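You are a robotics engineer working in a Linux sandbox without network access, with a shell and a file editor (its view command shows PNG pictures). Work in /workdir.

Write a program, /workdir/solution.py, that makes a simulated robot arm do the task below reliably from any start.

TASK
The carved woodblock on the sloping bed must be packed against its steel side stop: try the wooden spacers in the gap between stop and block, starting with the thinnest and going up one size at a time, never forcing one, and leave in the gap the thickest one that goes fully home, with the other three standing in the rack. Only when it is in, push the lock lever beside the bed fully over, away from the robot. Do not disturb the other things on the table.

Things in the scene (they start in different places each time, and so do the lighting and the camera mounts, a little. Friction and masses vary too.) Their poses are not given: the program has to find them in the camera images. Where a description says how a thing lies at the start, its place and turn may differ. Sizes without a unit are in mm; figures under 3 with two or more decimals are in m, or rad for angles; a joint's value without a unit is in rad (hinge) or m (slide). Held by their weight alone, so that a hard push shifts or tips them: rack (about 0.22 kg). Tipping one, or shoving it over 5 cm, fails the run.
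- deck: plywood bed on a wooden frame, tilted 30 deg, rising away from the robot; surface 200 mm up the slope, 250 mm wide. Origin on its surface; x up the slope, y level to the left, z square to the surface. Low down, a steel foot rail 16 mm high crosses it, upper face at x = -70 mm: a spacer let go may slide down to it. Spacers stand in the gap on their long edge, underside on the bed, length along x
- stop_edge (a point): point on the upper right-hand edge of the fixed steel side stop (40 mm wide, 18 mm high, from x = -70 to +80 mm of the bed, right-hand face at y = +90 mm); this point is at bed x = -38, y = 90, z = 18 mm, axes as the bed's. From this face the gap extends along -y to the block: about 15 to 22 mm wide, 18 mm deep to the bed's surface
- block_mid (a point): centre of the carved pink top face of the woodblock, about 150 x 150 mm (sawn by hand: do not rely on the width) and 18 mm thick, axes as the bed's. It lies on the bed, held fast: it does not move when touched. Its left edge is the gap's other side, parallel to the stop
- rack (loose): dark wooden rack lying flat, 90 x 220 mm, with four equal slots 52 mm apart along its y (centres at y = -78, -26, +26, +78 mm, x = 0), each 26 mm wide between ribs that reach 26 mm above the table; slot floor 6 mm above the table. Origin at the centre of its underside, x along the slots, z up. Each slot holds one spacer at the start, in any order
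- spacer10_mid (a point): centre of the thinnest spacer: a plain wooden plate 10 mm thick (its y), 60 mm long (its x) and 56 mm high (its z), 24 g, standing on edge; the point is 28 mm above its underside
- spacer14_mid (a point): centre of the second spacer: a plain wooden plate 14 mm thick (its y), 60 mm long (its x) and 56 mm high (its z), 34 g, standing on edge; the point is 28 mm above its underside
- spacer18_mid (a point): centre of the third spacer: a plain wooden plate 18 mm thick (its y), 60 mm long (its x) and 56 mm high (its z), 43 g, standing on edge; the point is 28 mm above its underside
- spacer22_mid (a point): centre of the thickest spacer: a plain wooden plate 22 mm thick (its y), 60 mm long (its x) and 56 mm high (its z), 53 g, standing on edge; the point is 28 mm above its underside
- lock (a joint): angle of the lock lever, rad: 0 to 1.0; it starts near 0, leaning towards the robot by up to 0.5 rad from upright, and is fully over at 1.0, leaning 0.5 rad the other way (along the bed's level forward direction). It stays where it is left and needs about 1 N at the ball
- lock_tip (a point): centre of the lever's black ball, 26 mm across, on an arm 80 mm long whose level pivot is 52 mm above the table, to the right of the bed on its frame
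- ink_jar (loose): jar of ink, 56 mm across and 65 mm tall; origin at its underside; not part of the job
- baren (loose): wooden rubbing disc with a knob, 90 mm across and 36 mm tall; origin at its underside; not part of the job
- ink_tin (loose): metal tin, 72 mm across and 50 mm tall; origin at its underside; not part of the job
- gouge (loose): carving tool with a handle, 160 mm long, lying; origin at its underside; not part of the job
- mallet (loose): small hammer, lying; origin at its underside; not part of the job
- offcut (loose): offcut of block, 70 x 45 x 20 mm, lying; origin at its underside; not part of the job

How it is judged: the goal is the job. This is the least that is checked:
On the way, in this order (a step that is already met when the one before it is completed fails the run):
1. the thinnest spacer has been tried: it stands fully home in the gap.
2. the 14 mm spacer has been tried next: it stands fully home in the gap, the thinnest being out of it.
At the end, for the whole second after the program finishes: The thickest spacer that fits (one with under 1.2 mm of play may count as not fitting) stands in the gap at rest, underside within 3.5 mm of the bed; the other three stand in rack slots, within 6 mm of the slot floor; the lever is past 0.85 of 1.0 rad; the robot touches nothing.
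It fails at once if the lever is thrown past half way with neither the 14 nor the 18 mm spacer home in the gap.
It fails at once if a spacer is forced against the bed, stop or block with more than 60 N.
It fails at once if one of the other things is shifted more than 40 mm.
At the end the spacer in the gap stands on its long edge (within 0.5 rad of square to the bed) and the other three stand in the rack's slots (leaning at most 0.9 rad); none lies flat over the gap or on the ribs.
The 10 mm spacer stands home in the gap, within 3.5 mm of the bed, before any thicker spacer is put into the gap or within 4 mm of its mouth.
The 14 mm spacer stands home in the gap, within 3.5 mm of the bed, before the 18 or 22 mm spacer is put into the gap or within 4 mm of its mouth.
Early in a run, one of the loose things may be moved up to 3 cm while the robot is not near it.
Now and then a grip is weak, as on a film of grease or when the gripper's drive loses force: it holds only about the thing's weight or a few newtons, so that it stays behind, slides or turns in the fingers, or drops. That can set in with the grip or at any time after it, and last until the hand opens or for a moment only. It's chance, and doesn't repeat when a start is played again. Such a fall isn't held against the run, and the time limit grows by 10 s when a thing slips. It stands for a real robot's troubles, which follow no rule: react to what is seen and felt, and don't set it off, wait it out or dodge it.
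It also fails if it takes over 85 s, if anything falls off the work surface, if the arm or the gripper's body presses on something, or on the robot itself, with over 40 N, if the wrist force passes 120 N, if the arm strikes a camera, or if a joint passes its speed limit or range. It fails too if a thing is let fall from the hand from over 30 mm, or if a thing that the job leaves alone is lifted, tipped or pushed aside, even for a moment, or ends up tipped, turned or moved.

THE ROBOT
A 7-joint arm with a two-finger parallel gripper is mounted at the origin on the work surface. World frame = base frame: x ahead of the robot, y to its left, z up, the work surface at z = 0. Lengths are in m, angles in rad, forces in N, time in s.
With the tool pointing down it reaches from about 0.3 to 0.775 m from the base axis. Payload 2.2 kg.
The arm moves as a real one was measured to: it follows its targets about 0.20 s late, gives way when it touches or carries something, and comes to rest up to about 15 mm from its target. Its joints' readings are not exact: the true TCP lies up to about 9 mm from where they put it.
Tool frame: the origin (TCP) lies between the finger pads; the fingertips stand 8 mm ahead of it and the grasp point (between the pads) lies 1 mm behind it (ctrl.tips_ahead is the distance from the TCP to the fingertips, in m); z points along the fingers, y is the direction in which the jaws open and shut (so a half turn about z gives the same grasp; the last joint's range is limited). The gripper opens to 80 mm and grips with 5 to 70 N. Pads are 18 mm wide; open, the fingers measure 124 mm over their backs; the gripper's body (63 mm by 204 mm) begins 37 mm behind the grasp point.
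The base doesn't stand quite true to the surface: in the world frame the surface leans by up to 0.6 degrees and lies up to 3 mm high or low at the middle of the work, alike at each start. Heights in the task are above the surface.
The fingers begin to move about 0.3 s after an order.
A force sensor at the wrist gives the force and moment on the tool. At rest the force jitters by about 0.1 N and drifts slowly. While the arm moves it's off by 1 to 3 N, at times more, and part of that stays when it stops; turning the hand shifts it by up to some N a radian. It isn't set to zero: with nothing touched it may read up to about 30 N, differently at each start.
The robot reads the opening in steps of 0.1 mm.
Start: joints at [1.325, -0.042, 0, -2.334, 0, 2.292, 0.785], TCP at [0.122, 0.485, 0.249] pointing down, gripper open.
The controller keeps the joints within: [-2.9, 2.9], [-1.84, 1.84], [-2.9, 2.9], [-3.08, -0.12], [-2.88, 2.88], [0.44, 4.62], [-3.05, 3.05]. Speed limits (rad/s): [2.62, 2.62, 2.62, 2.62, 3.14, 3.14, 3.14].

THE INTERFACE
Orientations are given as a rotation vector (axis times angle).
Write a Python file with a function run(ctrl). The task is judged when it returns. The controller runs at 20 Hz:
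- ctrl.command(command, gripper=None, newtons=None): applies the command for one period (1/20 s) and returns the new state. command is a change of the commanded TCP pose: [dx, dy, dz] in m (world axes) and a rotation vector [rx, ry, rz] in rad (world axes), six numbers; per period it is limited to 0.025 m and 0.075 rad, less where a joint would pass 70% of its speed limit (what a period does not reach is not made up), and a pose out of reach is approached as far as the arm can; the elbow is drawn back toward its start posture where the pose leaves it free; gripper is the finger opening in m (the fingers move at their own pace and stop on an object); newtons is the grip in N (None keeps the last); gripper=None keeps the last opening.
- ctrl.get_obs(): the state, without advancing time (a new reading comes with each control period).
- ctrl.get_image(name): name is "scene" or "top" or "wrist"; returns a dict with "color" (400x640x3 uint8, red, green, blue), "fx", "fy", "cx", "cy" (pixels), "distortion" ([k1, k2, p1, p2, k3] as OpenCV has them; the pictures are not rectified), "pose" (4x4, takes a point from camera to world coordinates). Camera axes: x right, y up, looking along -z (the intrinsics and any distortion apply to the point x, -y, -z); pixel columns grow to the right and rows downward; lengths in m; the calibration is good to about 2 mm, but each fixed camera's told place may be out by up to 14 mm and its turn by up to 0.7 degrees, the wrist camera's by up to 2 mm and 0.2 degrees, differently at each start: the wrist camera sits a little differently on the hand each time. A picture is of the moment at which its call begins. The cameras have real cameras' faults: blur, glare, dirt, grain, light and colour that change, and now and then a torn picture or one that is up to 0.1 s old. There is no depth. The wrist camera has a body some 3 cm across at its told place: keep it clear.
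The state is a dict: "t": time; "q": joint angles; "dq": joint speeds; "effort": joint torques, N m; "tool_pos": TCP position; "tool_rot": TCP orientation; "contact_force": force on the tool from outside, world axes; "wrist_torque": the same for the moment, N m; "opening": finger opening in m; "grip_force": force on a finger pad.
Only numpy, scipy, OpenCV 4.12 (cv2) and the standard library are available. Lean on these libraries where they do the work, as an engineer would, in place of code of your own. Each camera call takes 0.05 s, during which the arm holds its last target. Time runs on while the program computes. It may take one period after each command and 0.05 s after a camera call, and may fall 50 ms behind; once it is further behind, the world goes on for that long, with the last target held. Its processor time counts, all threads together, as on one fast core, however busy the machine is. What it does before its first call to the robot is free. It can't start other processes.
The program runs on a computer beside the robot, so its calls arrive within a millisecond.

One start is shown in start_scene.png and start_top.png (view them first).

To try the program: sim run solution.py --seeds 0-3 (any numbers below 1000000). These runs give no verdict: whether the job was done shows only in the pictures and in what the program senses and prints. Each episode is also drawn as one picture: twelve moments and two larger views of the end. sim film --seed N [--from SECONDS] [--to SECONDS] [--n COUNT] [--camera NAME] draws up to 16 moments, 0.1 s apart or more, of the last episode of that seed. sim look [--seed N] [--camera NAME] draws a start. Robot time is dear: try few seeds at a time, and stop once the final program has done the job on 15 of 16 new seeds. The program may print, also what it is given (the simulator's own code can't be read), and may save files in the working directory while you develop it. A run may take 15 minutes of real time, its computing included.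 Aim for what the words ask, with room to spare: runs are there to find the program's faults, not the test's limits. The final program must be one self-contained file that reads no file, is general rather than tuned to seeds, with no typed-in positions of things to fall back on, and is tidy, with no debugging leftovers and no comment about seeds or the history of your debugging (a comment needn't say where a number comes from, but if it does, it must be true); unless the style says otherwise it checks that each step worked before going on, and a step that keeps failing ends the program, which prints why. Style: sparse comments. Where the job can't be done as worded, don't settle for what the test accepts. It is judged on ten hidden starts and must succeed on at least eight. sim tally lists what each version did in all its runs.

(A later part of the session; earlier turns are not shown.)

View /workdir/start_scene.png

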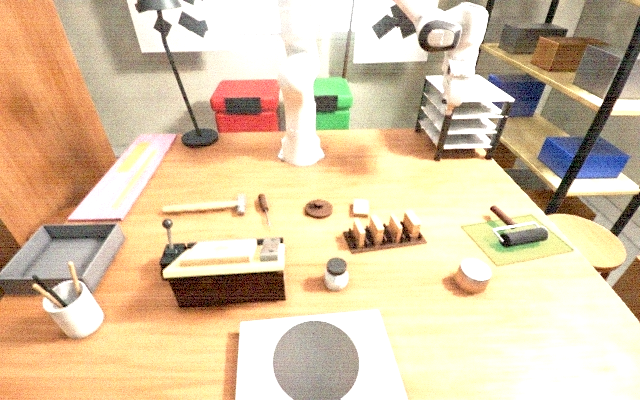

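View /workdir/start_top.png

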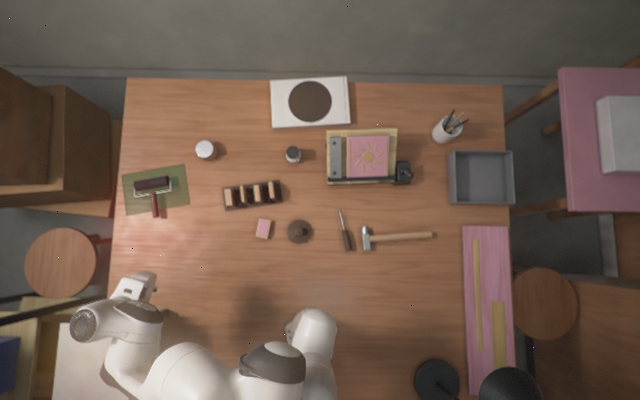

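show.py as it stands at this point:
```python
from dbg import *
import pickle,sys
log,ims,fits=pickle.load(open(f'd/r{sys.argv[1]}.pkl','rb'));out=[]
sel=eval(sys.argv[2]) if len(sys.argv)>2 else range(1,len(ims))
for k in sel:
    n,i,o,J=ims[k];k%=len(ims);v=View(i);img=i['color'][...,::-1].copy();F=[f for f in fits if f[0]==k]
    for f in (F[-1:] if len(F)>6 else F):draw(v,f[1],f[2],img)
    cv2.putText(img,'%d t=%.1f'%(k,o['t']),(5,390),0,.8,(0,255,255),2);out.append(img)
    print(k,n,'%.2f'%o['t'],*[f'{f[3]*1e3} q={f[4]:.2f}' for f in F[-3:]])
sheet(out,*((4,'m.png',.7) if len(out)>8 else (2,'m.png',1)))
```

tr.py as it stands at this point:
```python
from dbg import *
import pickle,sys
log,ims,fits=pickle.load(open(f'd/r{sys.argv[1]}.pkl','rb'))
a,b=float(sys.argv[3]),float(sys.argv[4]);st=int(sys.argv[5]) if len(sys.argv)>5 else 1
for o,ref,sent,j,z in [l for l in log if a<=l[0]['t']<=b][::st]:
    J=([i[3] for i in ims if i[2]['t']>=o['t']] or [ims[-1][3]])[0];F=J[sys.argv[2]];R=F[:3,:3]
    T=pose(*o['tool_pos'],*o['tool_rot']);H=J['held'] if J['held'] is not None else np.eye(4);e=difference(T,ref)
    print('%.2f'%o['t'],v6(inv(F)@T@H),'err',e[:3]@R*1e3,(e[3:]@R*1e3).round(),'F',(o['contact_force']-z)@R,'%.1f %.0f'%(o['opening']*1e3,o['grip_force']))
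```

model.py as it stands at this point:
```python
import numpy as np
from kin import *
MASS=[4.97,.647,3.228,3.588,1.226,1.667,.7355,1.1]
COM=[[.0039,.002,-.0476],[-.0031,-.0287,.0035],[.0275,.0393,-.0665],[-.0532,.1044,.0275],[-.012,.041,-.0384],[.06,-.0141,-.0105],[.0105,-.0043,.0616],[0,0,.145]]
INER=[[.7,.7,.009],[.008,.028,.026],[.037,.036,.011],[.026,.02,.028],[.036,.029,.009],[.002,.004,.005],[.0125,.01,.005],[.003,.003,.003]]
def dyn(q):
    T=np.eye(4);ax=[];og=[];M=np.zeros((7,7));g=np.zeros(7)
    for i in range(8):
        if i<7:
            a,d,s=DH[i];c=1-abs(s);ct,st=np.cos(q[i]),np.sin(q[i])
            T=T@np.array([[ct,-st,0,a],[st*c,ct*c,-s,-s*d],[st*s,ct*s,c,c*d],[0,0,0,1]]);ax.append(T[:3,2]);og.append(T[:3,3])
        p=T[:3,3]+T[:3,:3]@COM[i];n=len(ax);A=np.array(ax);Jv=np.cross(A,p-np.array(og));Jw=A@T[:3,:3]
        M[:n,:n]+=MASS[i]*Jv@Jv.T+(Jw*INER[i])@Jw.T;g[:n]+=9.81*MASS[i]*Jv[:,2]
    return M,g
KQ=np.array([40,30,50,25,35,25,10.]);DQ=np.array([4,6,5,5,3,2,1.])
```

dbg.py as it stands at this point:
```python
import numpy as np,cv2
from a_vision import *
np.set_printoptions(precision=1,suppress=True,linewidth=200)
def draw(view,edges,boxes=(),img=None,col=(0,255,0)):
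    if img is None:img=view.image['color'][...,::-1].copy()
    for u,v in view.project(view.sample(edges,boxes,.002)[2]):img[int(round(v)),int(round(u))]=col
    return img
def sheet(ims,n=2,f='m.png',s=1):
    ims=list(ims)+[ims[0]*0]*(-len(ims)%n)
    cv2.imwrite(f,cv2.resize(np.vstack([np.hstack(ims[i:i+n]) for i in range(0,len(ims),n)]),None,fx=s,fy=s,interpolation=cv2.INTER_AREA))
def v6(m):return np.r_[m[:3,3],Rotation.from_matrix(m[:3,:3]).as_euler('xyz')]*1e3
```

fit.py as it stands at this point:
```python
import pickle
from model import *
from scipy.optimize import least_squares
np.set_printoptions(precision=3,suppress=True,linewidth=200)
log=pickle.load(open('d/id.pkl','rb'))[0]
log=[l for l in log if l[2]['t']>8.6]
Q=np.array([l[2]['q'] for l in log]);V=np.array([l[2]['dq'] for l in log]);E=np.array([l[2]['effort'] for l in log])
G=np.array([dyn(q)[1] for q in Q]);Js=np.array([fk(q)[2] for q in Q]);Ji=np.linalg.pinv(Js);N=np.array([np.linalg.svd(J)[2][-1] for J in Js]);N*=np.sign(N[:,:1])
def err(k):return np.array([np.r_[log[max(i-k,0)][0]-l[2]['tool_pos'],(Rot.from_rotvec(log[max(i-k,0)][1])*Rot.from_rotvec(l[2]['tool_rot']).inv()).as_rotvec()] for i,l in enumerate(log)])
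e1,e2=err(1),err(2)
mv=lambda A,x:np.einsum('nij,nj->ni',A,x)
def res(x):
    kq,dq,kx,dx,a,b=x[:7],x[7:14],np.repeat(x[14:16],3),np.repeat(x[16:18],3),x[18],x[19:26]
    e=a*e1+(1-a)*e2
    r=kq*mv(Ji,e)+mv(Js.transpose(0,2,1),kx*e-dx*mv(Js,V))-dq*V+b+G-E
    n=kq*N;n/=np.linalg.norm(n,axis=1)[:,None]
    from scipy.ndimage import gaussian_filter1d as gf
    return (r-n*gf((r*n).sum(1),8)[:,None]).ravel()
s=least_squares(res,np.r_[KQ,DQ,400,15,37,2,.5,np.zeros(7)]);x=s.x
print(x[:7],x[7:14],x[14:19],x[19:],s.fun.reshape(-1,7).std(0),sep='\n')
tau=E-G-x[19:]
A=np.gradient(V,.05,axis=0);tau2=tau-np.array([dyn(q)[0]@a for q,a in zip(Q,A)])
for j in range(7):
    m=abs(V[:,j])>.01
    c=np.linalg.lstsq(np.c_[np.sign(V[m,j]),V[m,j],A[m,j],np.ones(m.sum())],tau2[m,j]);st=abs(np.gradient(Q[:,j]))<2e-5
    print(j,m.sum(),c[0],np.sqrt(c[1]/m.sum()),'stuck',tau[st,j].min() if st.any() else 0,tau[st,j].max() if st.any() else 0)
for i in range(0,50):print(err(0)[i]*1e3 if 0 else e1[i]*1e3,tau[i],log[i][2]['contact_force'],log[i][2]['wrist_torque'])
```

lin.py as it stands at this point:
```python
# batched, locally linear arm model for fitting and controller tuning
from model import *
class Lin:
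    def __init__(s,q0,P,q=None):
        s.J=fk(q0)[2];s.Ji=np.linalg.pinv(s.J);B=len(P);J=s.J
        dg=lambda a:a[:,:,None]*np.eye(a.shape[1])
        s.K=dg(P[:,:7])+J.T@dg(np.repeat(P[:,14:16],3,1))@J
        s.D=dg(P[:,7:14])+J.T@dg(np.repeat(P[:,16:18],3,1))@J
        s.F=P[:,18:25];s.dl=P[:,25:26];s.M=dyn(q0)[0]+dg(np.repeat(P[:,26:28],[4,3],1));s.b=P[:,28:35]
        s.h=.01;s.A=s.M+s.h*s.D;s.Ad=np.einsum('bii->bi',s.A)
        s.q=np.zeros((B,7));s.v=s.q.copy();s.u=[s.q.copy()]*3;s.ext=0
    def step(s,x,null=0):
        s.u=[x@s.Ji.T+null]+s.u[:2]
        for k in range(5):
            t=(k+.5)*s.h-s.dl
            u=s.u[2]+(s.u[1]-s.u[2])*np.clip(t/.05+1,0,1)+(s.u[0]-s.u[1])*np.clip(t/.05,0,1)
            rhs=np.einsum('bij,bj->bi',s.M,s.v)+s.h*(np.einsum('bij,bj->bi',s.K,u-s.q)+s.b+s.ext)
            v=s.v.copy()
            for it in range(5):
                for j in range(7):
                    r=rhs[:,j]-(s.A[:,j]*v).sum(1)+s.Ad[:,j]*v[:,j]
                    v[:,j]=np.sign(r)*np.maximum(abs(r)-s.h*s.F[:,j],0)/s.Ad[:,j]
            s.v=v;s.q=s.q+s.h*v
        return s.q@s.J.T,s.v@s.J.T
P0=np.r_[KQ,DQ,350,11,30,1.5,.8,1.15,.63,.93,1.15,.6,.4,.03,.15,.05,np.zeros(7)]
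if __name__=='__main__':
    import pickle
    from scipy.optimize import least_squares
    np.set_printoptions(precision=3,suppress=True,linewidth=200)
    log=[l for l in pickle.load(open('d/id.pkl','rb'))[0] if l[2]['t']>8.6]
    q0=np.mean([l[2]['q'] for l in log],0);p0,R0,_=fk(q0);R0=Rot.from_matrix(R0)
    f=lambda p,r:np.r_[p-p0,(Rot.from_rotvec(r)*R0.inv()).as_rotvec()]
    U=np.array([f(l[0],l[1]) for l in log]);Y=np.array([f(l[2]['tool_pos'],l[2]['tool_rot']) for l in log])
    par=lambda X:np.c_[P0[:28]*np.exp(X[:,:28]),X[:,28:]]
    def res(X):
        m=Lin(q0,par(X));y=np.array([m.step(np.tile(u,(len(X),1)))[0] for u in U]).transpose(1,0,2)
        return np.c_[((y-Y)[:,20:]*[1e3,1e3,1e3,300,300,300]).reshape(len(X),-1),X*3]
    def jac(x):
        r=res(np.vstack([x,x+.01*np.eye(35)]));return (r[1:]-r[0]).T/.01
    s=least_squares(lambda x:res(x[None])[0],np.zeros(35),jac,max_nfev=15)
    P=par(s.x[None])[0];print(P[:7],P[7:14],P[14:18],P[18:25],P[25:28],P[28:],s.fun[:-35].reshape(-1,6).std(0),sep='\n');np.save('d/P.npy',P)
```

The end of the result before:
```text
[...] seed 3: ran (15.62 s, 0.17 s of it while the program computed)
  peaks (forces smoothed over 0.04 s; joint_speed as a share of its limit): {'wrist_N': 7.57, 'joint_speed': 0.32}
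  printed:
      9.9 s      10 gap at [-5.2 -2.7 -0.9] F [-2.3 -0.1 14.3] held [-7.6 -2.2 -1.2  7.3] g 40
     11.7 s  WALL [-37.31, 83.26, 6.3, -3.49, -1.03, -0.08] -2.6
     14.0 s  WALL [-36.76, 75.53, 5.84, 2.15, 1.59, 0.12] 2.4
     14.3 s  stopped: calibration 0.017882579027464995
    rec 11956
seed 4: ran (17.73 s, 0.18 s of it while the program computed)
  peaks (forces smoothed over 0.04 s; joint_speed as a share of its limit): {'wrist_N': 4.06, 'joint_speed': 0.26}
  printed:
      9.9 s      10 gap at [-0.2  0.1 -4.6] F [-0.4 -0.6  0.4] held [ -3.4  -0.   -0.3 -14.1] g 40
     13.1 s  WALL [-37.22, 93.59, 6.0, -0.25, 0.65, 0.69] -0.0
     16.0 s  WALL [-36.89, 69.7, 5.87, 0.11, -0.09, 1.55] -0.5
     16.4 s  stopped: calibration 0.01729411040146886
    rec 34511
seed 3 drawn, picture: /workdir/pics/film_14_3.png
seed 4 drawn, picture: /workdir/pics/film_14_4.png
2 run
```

```bash
cd /workdir; python3 show.py 11956 "[2,3,4,1]"; cp m.png m1.png; python3 show.py 34511 "[2,3,4,1]"; python3 tr.py 11956 bed 8 10.3 2; python3 -c "
import cv2,numpy as np
cv2.imwrite('m.png',np.vstack([cv2.imread(f'm{i}.png') for i in (1,'')]))"
```

View /workdir/m.png

```text
2 wrist 6.83 [  0.1  -0.2  -0.6   2.  -12.6  -2.4] q=0.61 [  1.8   0.7   4.1 -16.8  -0.8  -4.9  -0.7] q=0.54 [ 0.1 -0.1  0.  -6.4 -1.9  1.6  0. ] q=0.54
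3 wrist 8.07 [-0.   0.1  0.2  1.9  2.7 -0.8] q=0.62 [-0.   0.1  0.2  1.9  2.7 -0.8] q=0.62 [ 0.5  1.9  0.8  0.  -0.1 -1.6  0.1] q=0.51
4 wrist 9.88 [-4.4 -2.3 -0.7 -3.2 11.8  3.2] q=0.56 [ -2.   -0.8   3.3   0.1 -40.3  -0.8] q=0.57
1 wrist 2.40 [-0.1  1.2 -0.5  0.   0.   2.7] q=0.52 [ 0.1 -1.2 -0.2  0.   0.   4.7] q=0.43 [  0.2   0.1   0.9  -4.8 -15.2   1.8   1.   -1.1  -0.8  -0.2   0.9   0.8   0.3   0.3] q=0.53
2 wrist 6.63 [-0.7  0.1 -0.5  1.7  9.8 -0.1] q=0.59 [  3.6   0.9   4.  -12.2  -3.5 -12.1  -0.8] q=0.56 [ 0.9 -0.1  0.8 -5.4 -1.7  1.7 -0.2] q=0.57
3 wrist 7.73 [-0.3 -0.2 -0.4  1.5 -5.4 -0.5] q=0.60 [-0.3 -0.2 -0.4  1.5 -5.4 -0.5] q=0.60 [-4.1  0.8 -7.2 -0.6  0.4 -0.1 -0.2] q=0.53
4 wrist 9.88 [-0.6 -0.1 -0.5  1.1 -6.5 -0.5] q=0.56 [-0.6 -0.1 -0.5  1.1 -6.5 -0.5] q=0.56
1 wrist 2.40 [ 1.7 -1.4 -0.1 -0.  -0.   0.8] q=0.39 [ 1.8  0.5 -0.1  0.   0.   2. ] q=0.47 [  0.1   0.1   0.2   0.2 -13.1   0.2   1.8  -0.2  -1.6  -0.2   2.1   0.2   1.8   0.2] q=0.51
8.03 [-37.2  81.9  30.9   1.6  28.2   4.8] err [-0.3  0.8 -1.1] [ 2. -2.  5.] F [-0.2 -0.5 -0.1] 9.7 40
8.18 [-37.8  79.9  30.3  -0.5  32.2   5.7] err [-0.3  0.7 -1.1] [-2. -1.  3.] F [-0.4 -0.7 -0.7] 9.7 40
8.28 [-37.7  80.3  30.3  -0.9  32.3   3.9] err [-0.3  0.8 -1.3] [-2. -0.  2.] F [-0.6 -0.7 -0.1] 9.7 40
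8.38 [-36.5  82.1  30.4   0.9  30.3   1.9] err [ 0.5  1.1 -1.6] [1. 0. 2.] F [ 0.  -0.3 -0.3] 9.7 40
8.47 [-35.9  81.5  31.2   1.4  28.   -0.6] err [ 1.   0.4 -0.8] [ 1. -2. -1.] F [-0.1 -0.7 -0.2] 9.7 40
8.57 [-35.9  80.4  32.1   0.6  26.8  -2.4] err [ 1.  -0.7  0.2] [ 1. -3. -2.] F [-0.1 -0.7 -0.7] 9.7 40
8.68 [-35.9  80.3  32.6  -1.5  27.8   0.6] err [ 1.  -0.7  0.6] [-1. -2.  1.] F [-0.   0.3  0.3] 9.7 40
8.78 [-36.   81.6  32.2  -1.4  28.9   0.9] err [1.  0.6 1.4] [-1. -1.  1.] F [-0.2  0.7  0.4] 9.7 40
8.88 [-37.   83.2  30.    1.4  29.5   1.2] err [-0.1  2.1  1.9] [ 1. -0.  1.] F [-0.6  0.1  0.4] 9.7 40
8.97 [-38.   83.2  26.1   3.1  28.6  -0.5] err [-1.  2.  1.] [ 3. -1. -1.] F [ 0.8 -0.  -0.5] 9.7 40
9.07 [-38.6  82.3  22.5   4.1  29.8  -2.9] err [-1.6  1.1  0.4] [ 4. -0. -3.] F [ 0.   0.8 -0.2] 9.7 40
9.18 [-38.5  81.8  19.5   4.5  31.7  -3. ] err [-1.5  0.5  0.4] [ 5.  2. -3.] F [ 0.1 -0.1  0.4] 9.7 40
9.28 [-37.7  81.9  16.4   3.2  29.8  -3.4] err [-0.7  0.7  0.4] [ 3. -0. -4.] F [-0.7 -0.2  0.4] 9.7 40
9.38 [-36.4  82.1  12.7   0.1  21.5  -1.6] err [ 0.4  1.1 -0. ] [ 0. -6. -2.] F [-0.7  0.4  1. ] 9.7 40
9.47 [-36.8  83.2   8.4   0.4  15.3  -0.6] err [ 0.   2.1 -0.7] [ 0. -4. -1.] F [-0.2 -0.1  0.6] 9.7 40
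9.57 [-38.6  83.2   5.    3.4  16.6  -3.4] err [-1.4  2.  -0.5] [ 3.  5. -3.] F [-0.   0.1  0.2] 9.7 40
9.68 [-38.   81.2   3.3   2.9  10.6  -2.7] err [-0.8  0.   0.3] [ 3.  4. -3.] F [-0.1 -0.5  0.5] 9.7 40
9.78 [-36.9  80.1   1.8   1.    2.3  -1.8] err [ 0.1 -1.   0.6] [ 1. -0. -2.] F [0.1 0.1 0.7] 9.7 40
9.88 [-37.8  80.6  -0.2   1.5   1.6  -1.7] err [-0.7 -0.5  0.4] [ 1.  2. -2.] F [-2.3 -0.1 14.3] 9.7 40
10.03 [-37.5  80.3  -0.1   1.2   1.1  -2. ] err [ 0.3 -0.3  0.1] [-0. -1. -0.] F [-2.   0.6  7.8] 9.7 40
10.12 [-34.   81.3   1.2   3.3  -8.3  -3.3] err [ 1.6 -0.4 -1.3] [ 0. -5. -1.] F [-1.3  0.8 -0.7] 9.7 40
10.22 [-29.1  82.6   5.1   5.2 -19.3  -2.9] err [ 3.2 -0.7 -1.6] [ 0. -8.  1.] F [ 1.1 -0.2  1.2] 9.7 40
```

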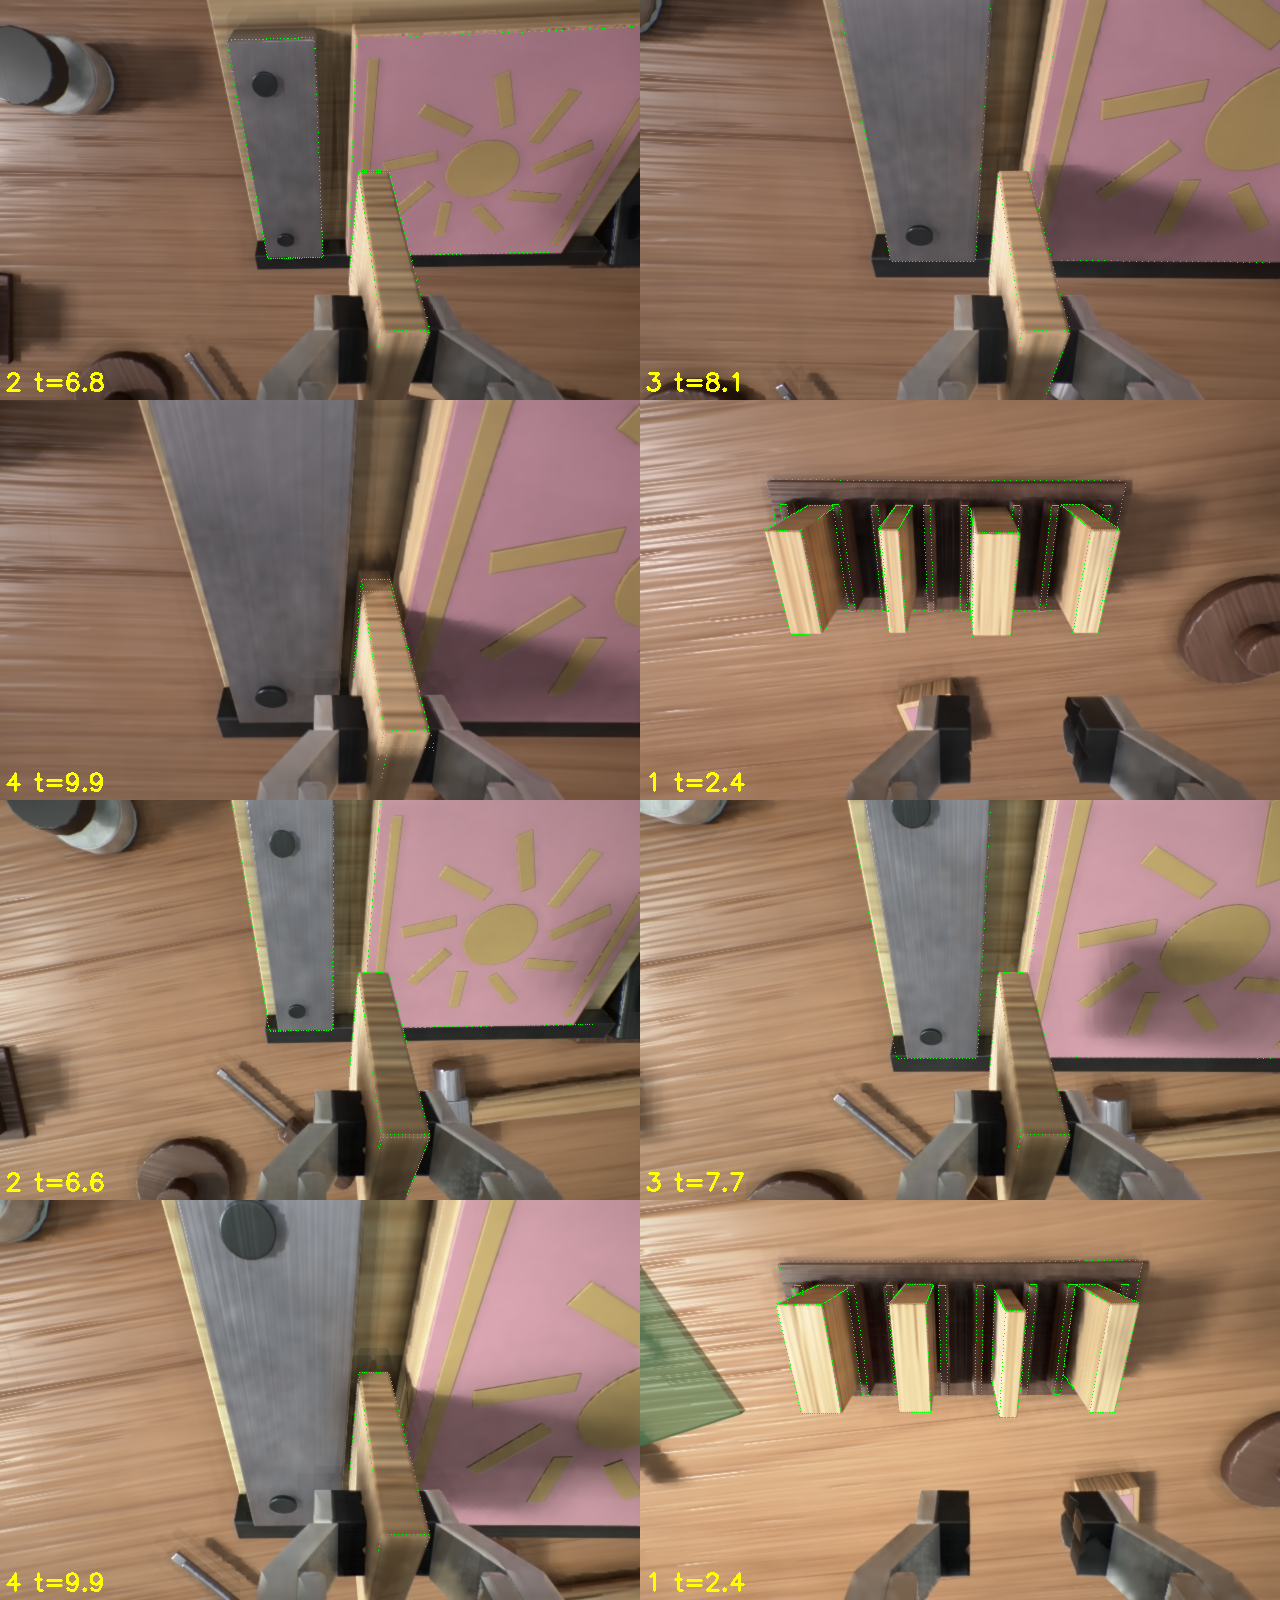

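```bash
cd /workdir; cat > fit3.py <<'E'
import pickle
from model import *
from scipy.optimize import least_squares
from scipy.ndimage import gaussian_filter1d as gf
np.set_printoptions(precision=3,suppress=True,linewidth=200)
log=[l for l in pickle.load(open('d/id.pkl','rb'))[0] if l[2]['t']>8.6]
Q=np.array([l[2]['q'] for l in log]);V=np.array([l[2]['dq'] for l in log]);E=np.array([l[2]['effort'] for l in log])
G=np.array([dyn(q)[1] for q in Q]);Js=np.array([fk(q)[2] for q in Q]);Ji=np.linalg.pinv(Js);N=np.array([np.linalg.svd(J)[2][-1] for J in Js]);N*=np.sign(N[:,:1])
J0=np.array([fk(q,0)[2] for q in Q])
def err(k):return np.array([np.r_[log[max(i-k,0)][0]-l[2]['tool_pos'],(Rot.from_rotvec(log[max(i-k,0)][1])*Rot.from_rotvec(l[2]['tool_rot']).inv()).as_rotvec()] for i,l in enumerate(log)])
e0,e1,e2,e3=[err(k) for k in range(4)];A=np.gradient(V,.05,axis=0)
mv=lambda A,x:np.einsum('nij,nj->ni',A,x)
def res(x):
    kq,dq,kx,dx=x[:7],x[7:14],np.repeat(x[14:16],3),np.repeat(x[16:18],3);J=J0+(Js-J0)*x[18]/.2112
    e=x[19]*e1+x[20]*e3+(1-x[19]-x[20])*e2;d=mv(Ji,e)+x[21]*V;v=V-x[21]*A
    r=kq*d+mv(J.transpose(0,2,1),kx*mv(J,d)-dx*mv(J,v))-dq*v+G-E
    n=kq*N;n/=np.linalg.norm(n,axis=1)[:,None];r=r-gf(r,8,axis=0)
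    return np.r_[(r-n*(r*n).sum(1)[:,None]*.5).ravel(),.1*np.log(abs(x[:14])/np.r_[KQ,DQ])]
s=least_squares(res,np.r_[KQ,DQ,400,15,37,2,.107,.5,0,0]);x=s.x
print(x[:7],x[7:14],x[14:],s.fun[:-14].reshape(-1,7).std(0),sep='\n')
E
python3 fit3.py; cat > t4.py <<'E'
from dbg import *
import pickle
out=[]
def rect(v,bed):
    x,y=np.meshgrid(np.arange(.1,-.1,-.00025),np.arange(.16,.06,-.00025),indexing='ij')
    im=v.read(v.project(apply(bed,np.stack([x,y,x*0+.018],-1))),v.image['color'])[...,::-1].copy()
    im[::40,::4]=255;im[::4,::40]=255;out.append(im)
for f in ['07537','90913','11956']:
    log,ims,fits=pickle.load(open(f'd/r{f}.pkl','rb'));rect(View(ims[2][1]),ims[3][3]['bed']);print(apply(inv(ims[3][3]['bed']),View(ims[2][1]).eye)*1e3,v6(ims[3][3]['bed']),v6(ims[3][3]['rack']))
sheet(out,3)
E
python3 t4.py
```

View /workdir/m.png

```text
[37.466 28.731 44.888 23.519 35.612 24.9   10.351]
[4.676 6.232 4.752 5.329 3.477 2.392 1.137]
[386.164  13.791  33.85    1.909   0.114   0.497  -0.024   0.003]
[0.062 0.117 0.091 0.058 0.079 0.038 0.02 ]
[129.1 121.5 198.2] [ 504.3 -257.7   89.8  -10.2 -521.2  179.8] [413.4 324.4   4.7   1.4  -9.9 -23.2]
[139.   96.5 191. ] [ 540.1 -270.4   90.3  -11.9 -531.6 -167.2] [ 407.9  312.5    3.8   -0.5  -14.8 -187.7]
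[126.2  85.4 186.1] [ 601.  -251.9   93.2  -21.4 -526.4   36.3] [ 459.9  240.6    5.9   -4.8  -15.2 -133.7]
```

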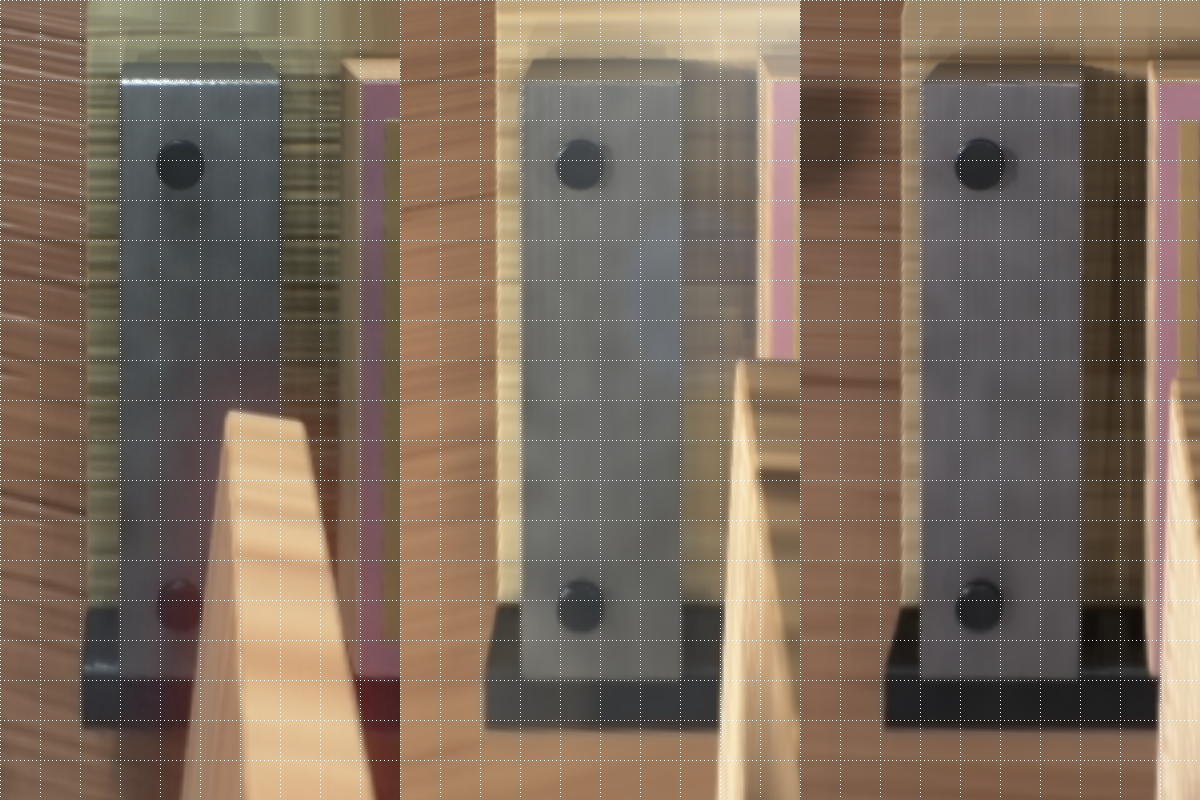

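```bash
cd /workdir; cat > tune2.py <<'E'
from model import *
import sys
np.set_printoptions(precision=3,suppress=True,linewidth=200)
dg=lambda a:a[:,:,None]*np.eye(a.shape[1])
class Sim:
    def __init__(s,P,q):
        s.P=P;s.q=np.zeros((len(P),7));s.v=s.q*0;s.u=[s.q.copy()]*4;s.J=fk(q)[2];s.Ji=np.linalg.pinv(s.J);s.Jf=J=fk(q,.107)[2]
        s.K=dg(P[:,:7])+J.T@dg(np.repeat(P[:,14:16],3,1))@J;s.D=dg(P[:,7:14])+J.T@dg(np.repeat(P[:,16:18],3,1))@J
        s.M=dyn(q)[0]+dg(P[:,26:33]);s.A=s.M+.01*s.D;s.Ad=np.einsum('bii->bi',s.A)
    def step(s,u):
        s.u=[u]+s.u[:3];P=s.P
        for k in range(5):
            t=((k+.5)*.01-P[:,25:26])/.05
            u=s.u[3]+sum((s.u[i]-s.u[i+1])*np.clip(t+i,0,1) for i in range(3))
            rhs=np.einsum('bij,bj->bi',s.M,s.v)+.01*(np.einsum('bij,bj->bi',s.K,u-s.q-.005*s.v)+P[:,33:40]);v=s.v.copy()
            for it in range(5):
                for j in range(7):
                    r=rhs[:,j]-np.einsum('bi,bi->b',s.A[:,j],v)+s.Ad[:,j]*v[:,j];v[:,j]=np.sign(r)*np.maximum(abs(r)-.01*P[:,18+j],0)/s.Ad[:,j]
            s.q=s.q+.005*(v+s.v);s.v=v
        return s.q
F=np.array([.75,1.14,.7,.97,1.1,.65,.41]);P=np.r_[KQ,DQ,400,15,37,2,F,.075,.2,.15,.15,.15,.05,.05,.04,np.zeros(7)]
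rng=np.random.default_rng(0);n=20
QS=[np.array([-.17,.12,-.2,-2.56,.2,2.8,0]),np.array([-.2,.45,-.1,-2.0,0,2.6,.7]),np.array([.5,.6,0,-1.8,-.2,2.05,1.3])]
Ps=np.tile(P,(n,1));Ps[:,:33]*=np.exp(rng.normal(0,.06,(n,33)));Ps[:,18:25]*=np.exp(rng.normal(0,.17,(n,7)));Ps[:,33:]=rng.normal(0,.15,(n,7))*F;Ps[:,26:30]*=rng.uniform(.7,2.5,(n,1))
drift=rng.choice([0,.02,.06,.12],n)[:,None]
goal=rng.normal(0,1,(n,6))*[.04,.06,.04,.1,.1,.1];g2=rng.normal(0,1,(n,6))*[.002,.001,.002,.003,.02,.005]
def sm(t):t=np.clip(t,0,1);return t-np.sin(2*np.pi*t)/2/np.pi
dn=np.array([.5,.1,-.87,0,0,0]);ramp=lambda t:np.clip(t,0,.2)**2/.4+max(t-.2,0)
ref=lambda t:goal*sm(t/.9)+g2*sm((t-1.3)/.25)+dn*.03*ramp(t-1.9)
names='kp kd ka ki un eps lamp lrate dl tp mass nul un13 dsc'.split()
def sim(G,full=False):
    B=len(G);g=np.repeat(G,n,0);kp,kd,ka,ki,un,eps,lamp,lrate,dl,tp,mass,nul,un13,dsc=[g[:,i:i+1] for i in range(14)];out=[]
    r=lambda t:np.tile(ref(t),(B,1));rn=np.random.default_rng(1)
    for q0 in QS:
        m=Sim(np.tile(Ps,(B,1)),q0);nom=Sim(P[None],q0);C=m.J@np.linalg.inv(nom.K[0]);N=np.linalg.svd(m.J)[2][-1];Jw=fk(q0,0)[2][:3]
        x=np.zeros((B*n,6));I=x.copy();ev0=x.copy();lean=m.q*0;E=[]
        for k in range(-4,58):
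            t=k*.05;e=r(t)-x;E.append(e);dq=m.v+np.tile(rn.normal(0,.002,(n,7)),(B,1))
            vr=(r(t+.15)-r(t+.1))/.05;ar=(r(t+.15)-2*r(t+.1)+r(t+.05))/.0025;ev=(r(t+.05)-r(t-.05))/.1-dq@m.J.T
            lim=.005*np.array([1,1,1,3,3,3]);I=I+ki*.05*np.clip(e,-lim,lim)/(1+(vr[:,:3]**2).sum(1)[:,None]/.0036)
            ep=e+tp*ev;lean=np.clip(lean+((vr+lrate*ep)@m.Ji.T+nul*np.outer(dq@N,N))*.05/dl,-1,1)
            s=un*np.tanh(ep@m.Ji.T/eps);s[:,[0,2]]*=un13
            tau=F*np.clip(lamp*lean+s,-1,1)+dsc*(vr@m.Ji.T@nom.D[0])+mass*(ar@m.Ji.T@Jw.T@Jw)
            x=m.step((r(t+.125)+kp*e+kd*ev+ka*(ev-ev0)/.05+I+tau@C.T)@m.Ji.T+np.tile(drift,(B,1))*(t+.4)*N)@m.J.T;ev0=ev
        out.append(np.array(E)[4:].reshape(58,B,n,6))
    E=np.concatenate(out,2)*[1e3,1e3,1e3,200,200,200]
    if full:return np.sqrt((E**2).mean((1,2)))
    w=np.ones(58);w[:18]=.02;w[18:21]=.2;w[26:42]=.3
    return np.sqrt(((E**2*[.3,1,.3,.3,.3,.3]).sum(-1).mean(-1)*w[:,None]).mean(0))
mu=np.log([.3,.08,.003,1.5,.5,.003,.9,3,.003,.08,7,1,.4,1]);sd=np.ones(14)*.4;sd[[6,10,13]]=.12;print(sim(np.exp(mu)[None]))
for it in range(24):
    X=mu+sd*rng.normal(size=(48,14));c=sim(np.exp(X));b=X[np.argsort(c)[:9]];mu=b.mean(0);sd=.7*sd+.3*b.std(0)
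    if it%4==3:print(c.min().round(3),{k:float('%.2g'%v) for k,v in zip(names,np.exp(mu))})
print(sim(np.exp(mu)[None],True)[::3])
E
OMP_NUM_THREADS=1 python3 tune2.py
```

```text
[0.627]
0.562 {'kp': 0.56, 'kd': 0.06, 'ka': 0.003, 'ki': 0.94, 'un': 0.38, 'eps': 0.0026, 'lamp': 1.1, 'lrate': 3.4, 'dl': 0.0011, 'tp': 0.094, 'mass': 7.0, 'nul': 1.2, 'un13': 0.24, 'dsc': 1.0}
0.546 {'kp': 0.62, 'kd': 0.057, 'ka': 0.0026, 'ki': 1.2, 'un': 0.45, 'eps': 0.0032, 'lamp': 1.1, 'lrate': 2.3, 'dl': 0.00062, 'tp': 0.13, 'mass': 6.8, 'nul': 1.2, 'un13': 0.21, 'dsc': 1.0}
0.532 {'kp': 0.66, 'kd': 0.05, 'ka': 0.0028, 'ki': 1.2, 'un': 0.54, 'eps': 0.0052, 'lamp': 1.1, 'lrate': 2.4, 'dl': 0.00058, 'tp': 0.15, 'mass': 6.6, 'nul': 1.1, 'un13': 0.16, 'dsc': 1.0}
0.531 {'kp': 0.74, 'kd': 0.049, 'ka': 0.0032, 'ki': 1.1, 'un': 0.54, 'eps': 0.0054, 'lamp': 1.0, 'lrate': 2.2, 'dl': 0.00056, 'tp': 0.15, 'mass': 6.7, 'nul': 1.3, 'un13': 0.19, 'dsc': 1.1}
0.519 {'kp': 0.73, 'kd': 0.048, 'ka': 0.0032, 'ki': 1.4, 'un': 0.59, 'eps': 0.0069, 'lamp': 1.0, 'lrate': 2.2, 'dl': 0.0006, 'tp': 0.17, 'mass': 6.7, 'nul': 1.2, 'un13': 0.19, 'dsc': 1.0}
0.52 {'kp': 0.67, 'kd': 0.048, 'ka': 0.003, 'ki': 1.5, 'un': 0.65, 'eps': 0.0073, 'lamp': 1.0, 'lrate': 2.3, 'dl': 0.00061, 'tp': 0.17, 'mass': 6.7, 'nul': 1.2, 'un13': 0.18, 'dsc': 1.0}
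[[0.022 0.058 0.004 0.014 0.005 0.019]
 [0.764 0.612 0.524 0.366 0.309 0.434]
 [2.11  1.239 1.666 0.593 0.467 0.612]
 [1.78  1.386 1.872 0.592 0.582 0.607]
 [0.905 1.115 1.135 0.436 0.422 0.391]
 [1.331 1.22  1.885 0.619 0.57  0.488]
 [0.989 0.865 1.282 0.453 0.382 0.545]
 [0.545 0.523 0.641 0.285 0.326 0.362]
 [0.468 0.501 0.556 0.263 0.228 0.335]
 [0.403 0.425 0.476 0.258 0.241 0.342]
 [1.019 0.677 0.776 0.488 0.399 0.479]
 [0.857 0.617 0.635 0.41  0.314 0.394]
 [0.542 0.498 0.63  0.317 0.337 0.338]
 [0.496 0.419 0.469 0.277 0.278 0.299]
 [0.977 0.527 0.958 0.308 0.286 0.303]
 [0.812 0.606 0.817 0.288 0.251 0.306]
 [0.521 0.433 0.401 0.294 0.355 0.297]
 [0.39  0.42  0.254 0.259 0.285 0.323]
 [0.417 0.438 0.35  0.277 0.263 0.341]
 [0.429 0.346 0.286 0.247 0.311 0.344]]
```

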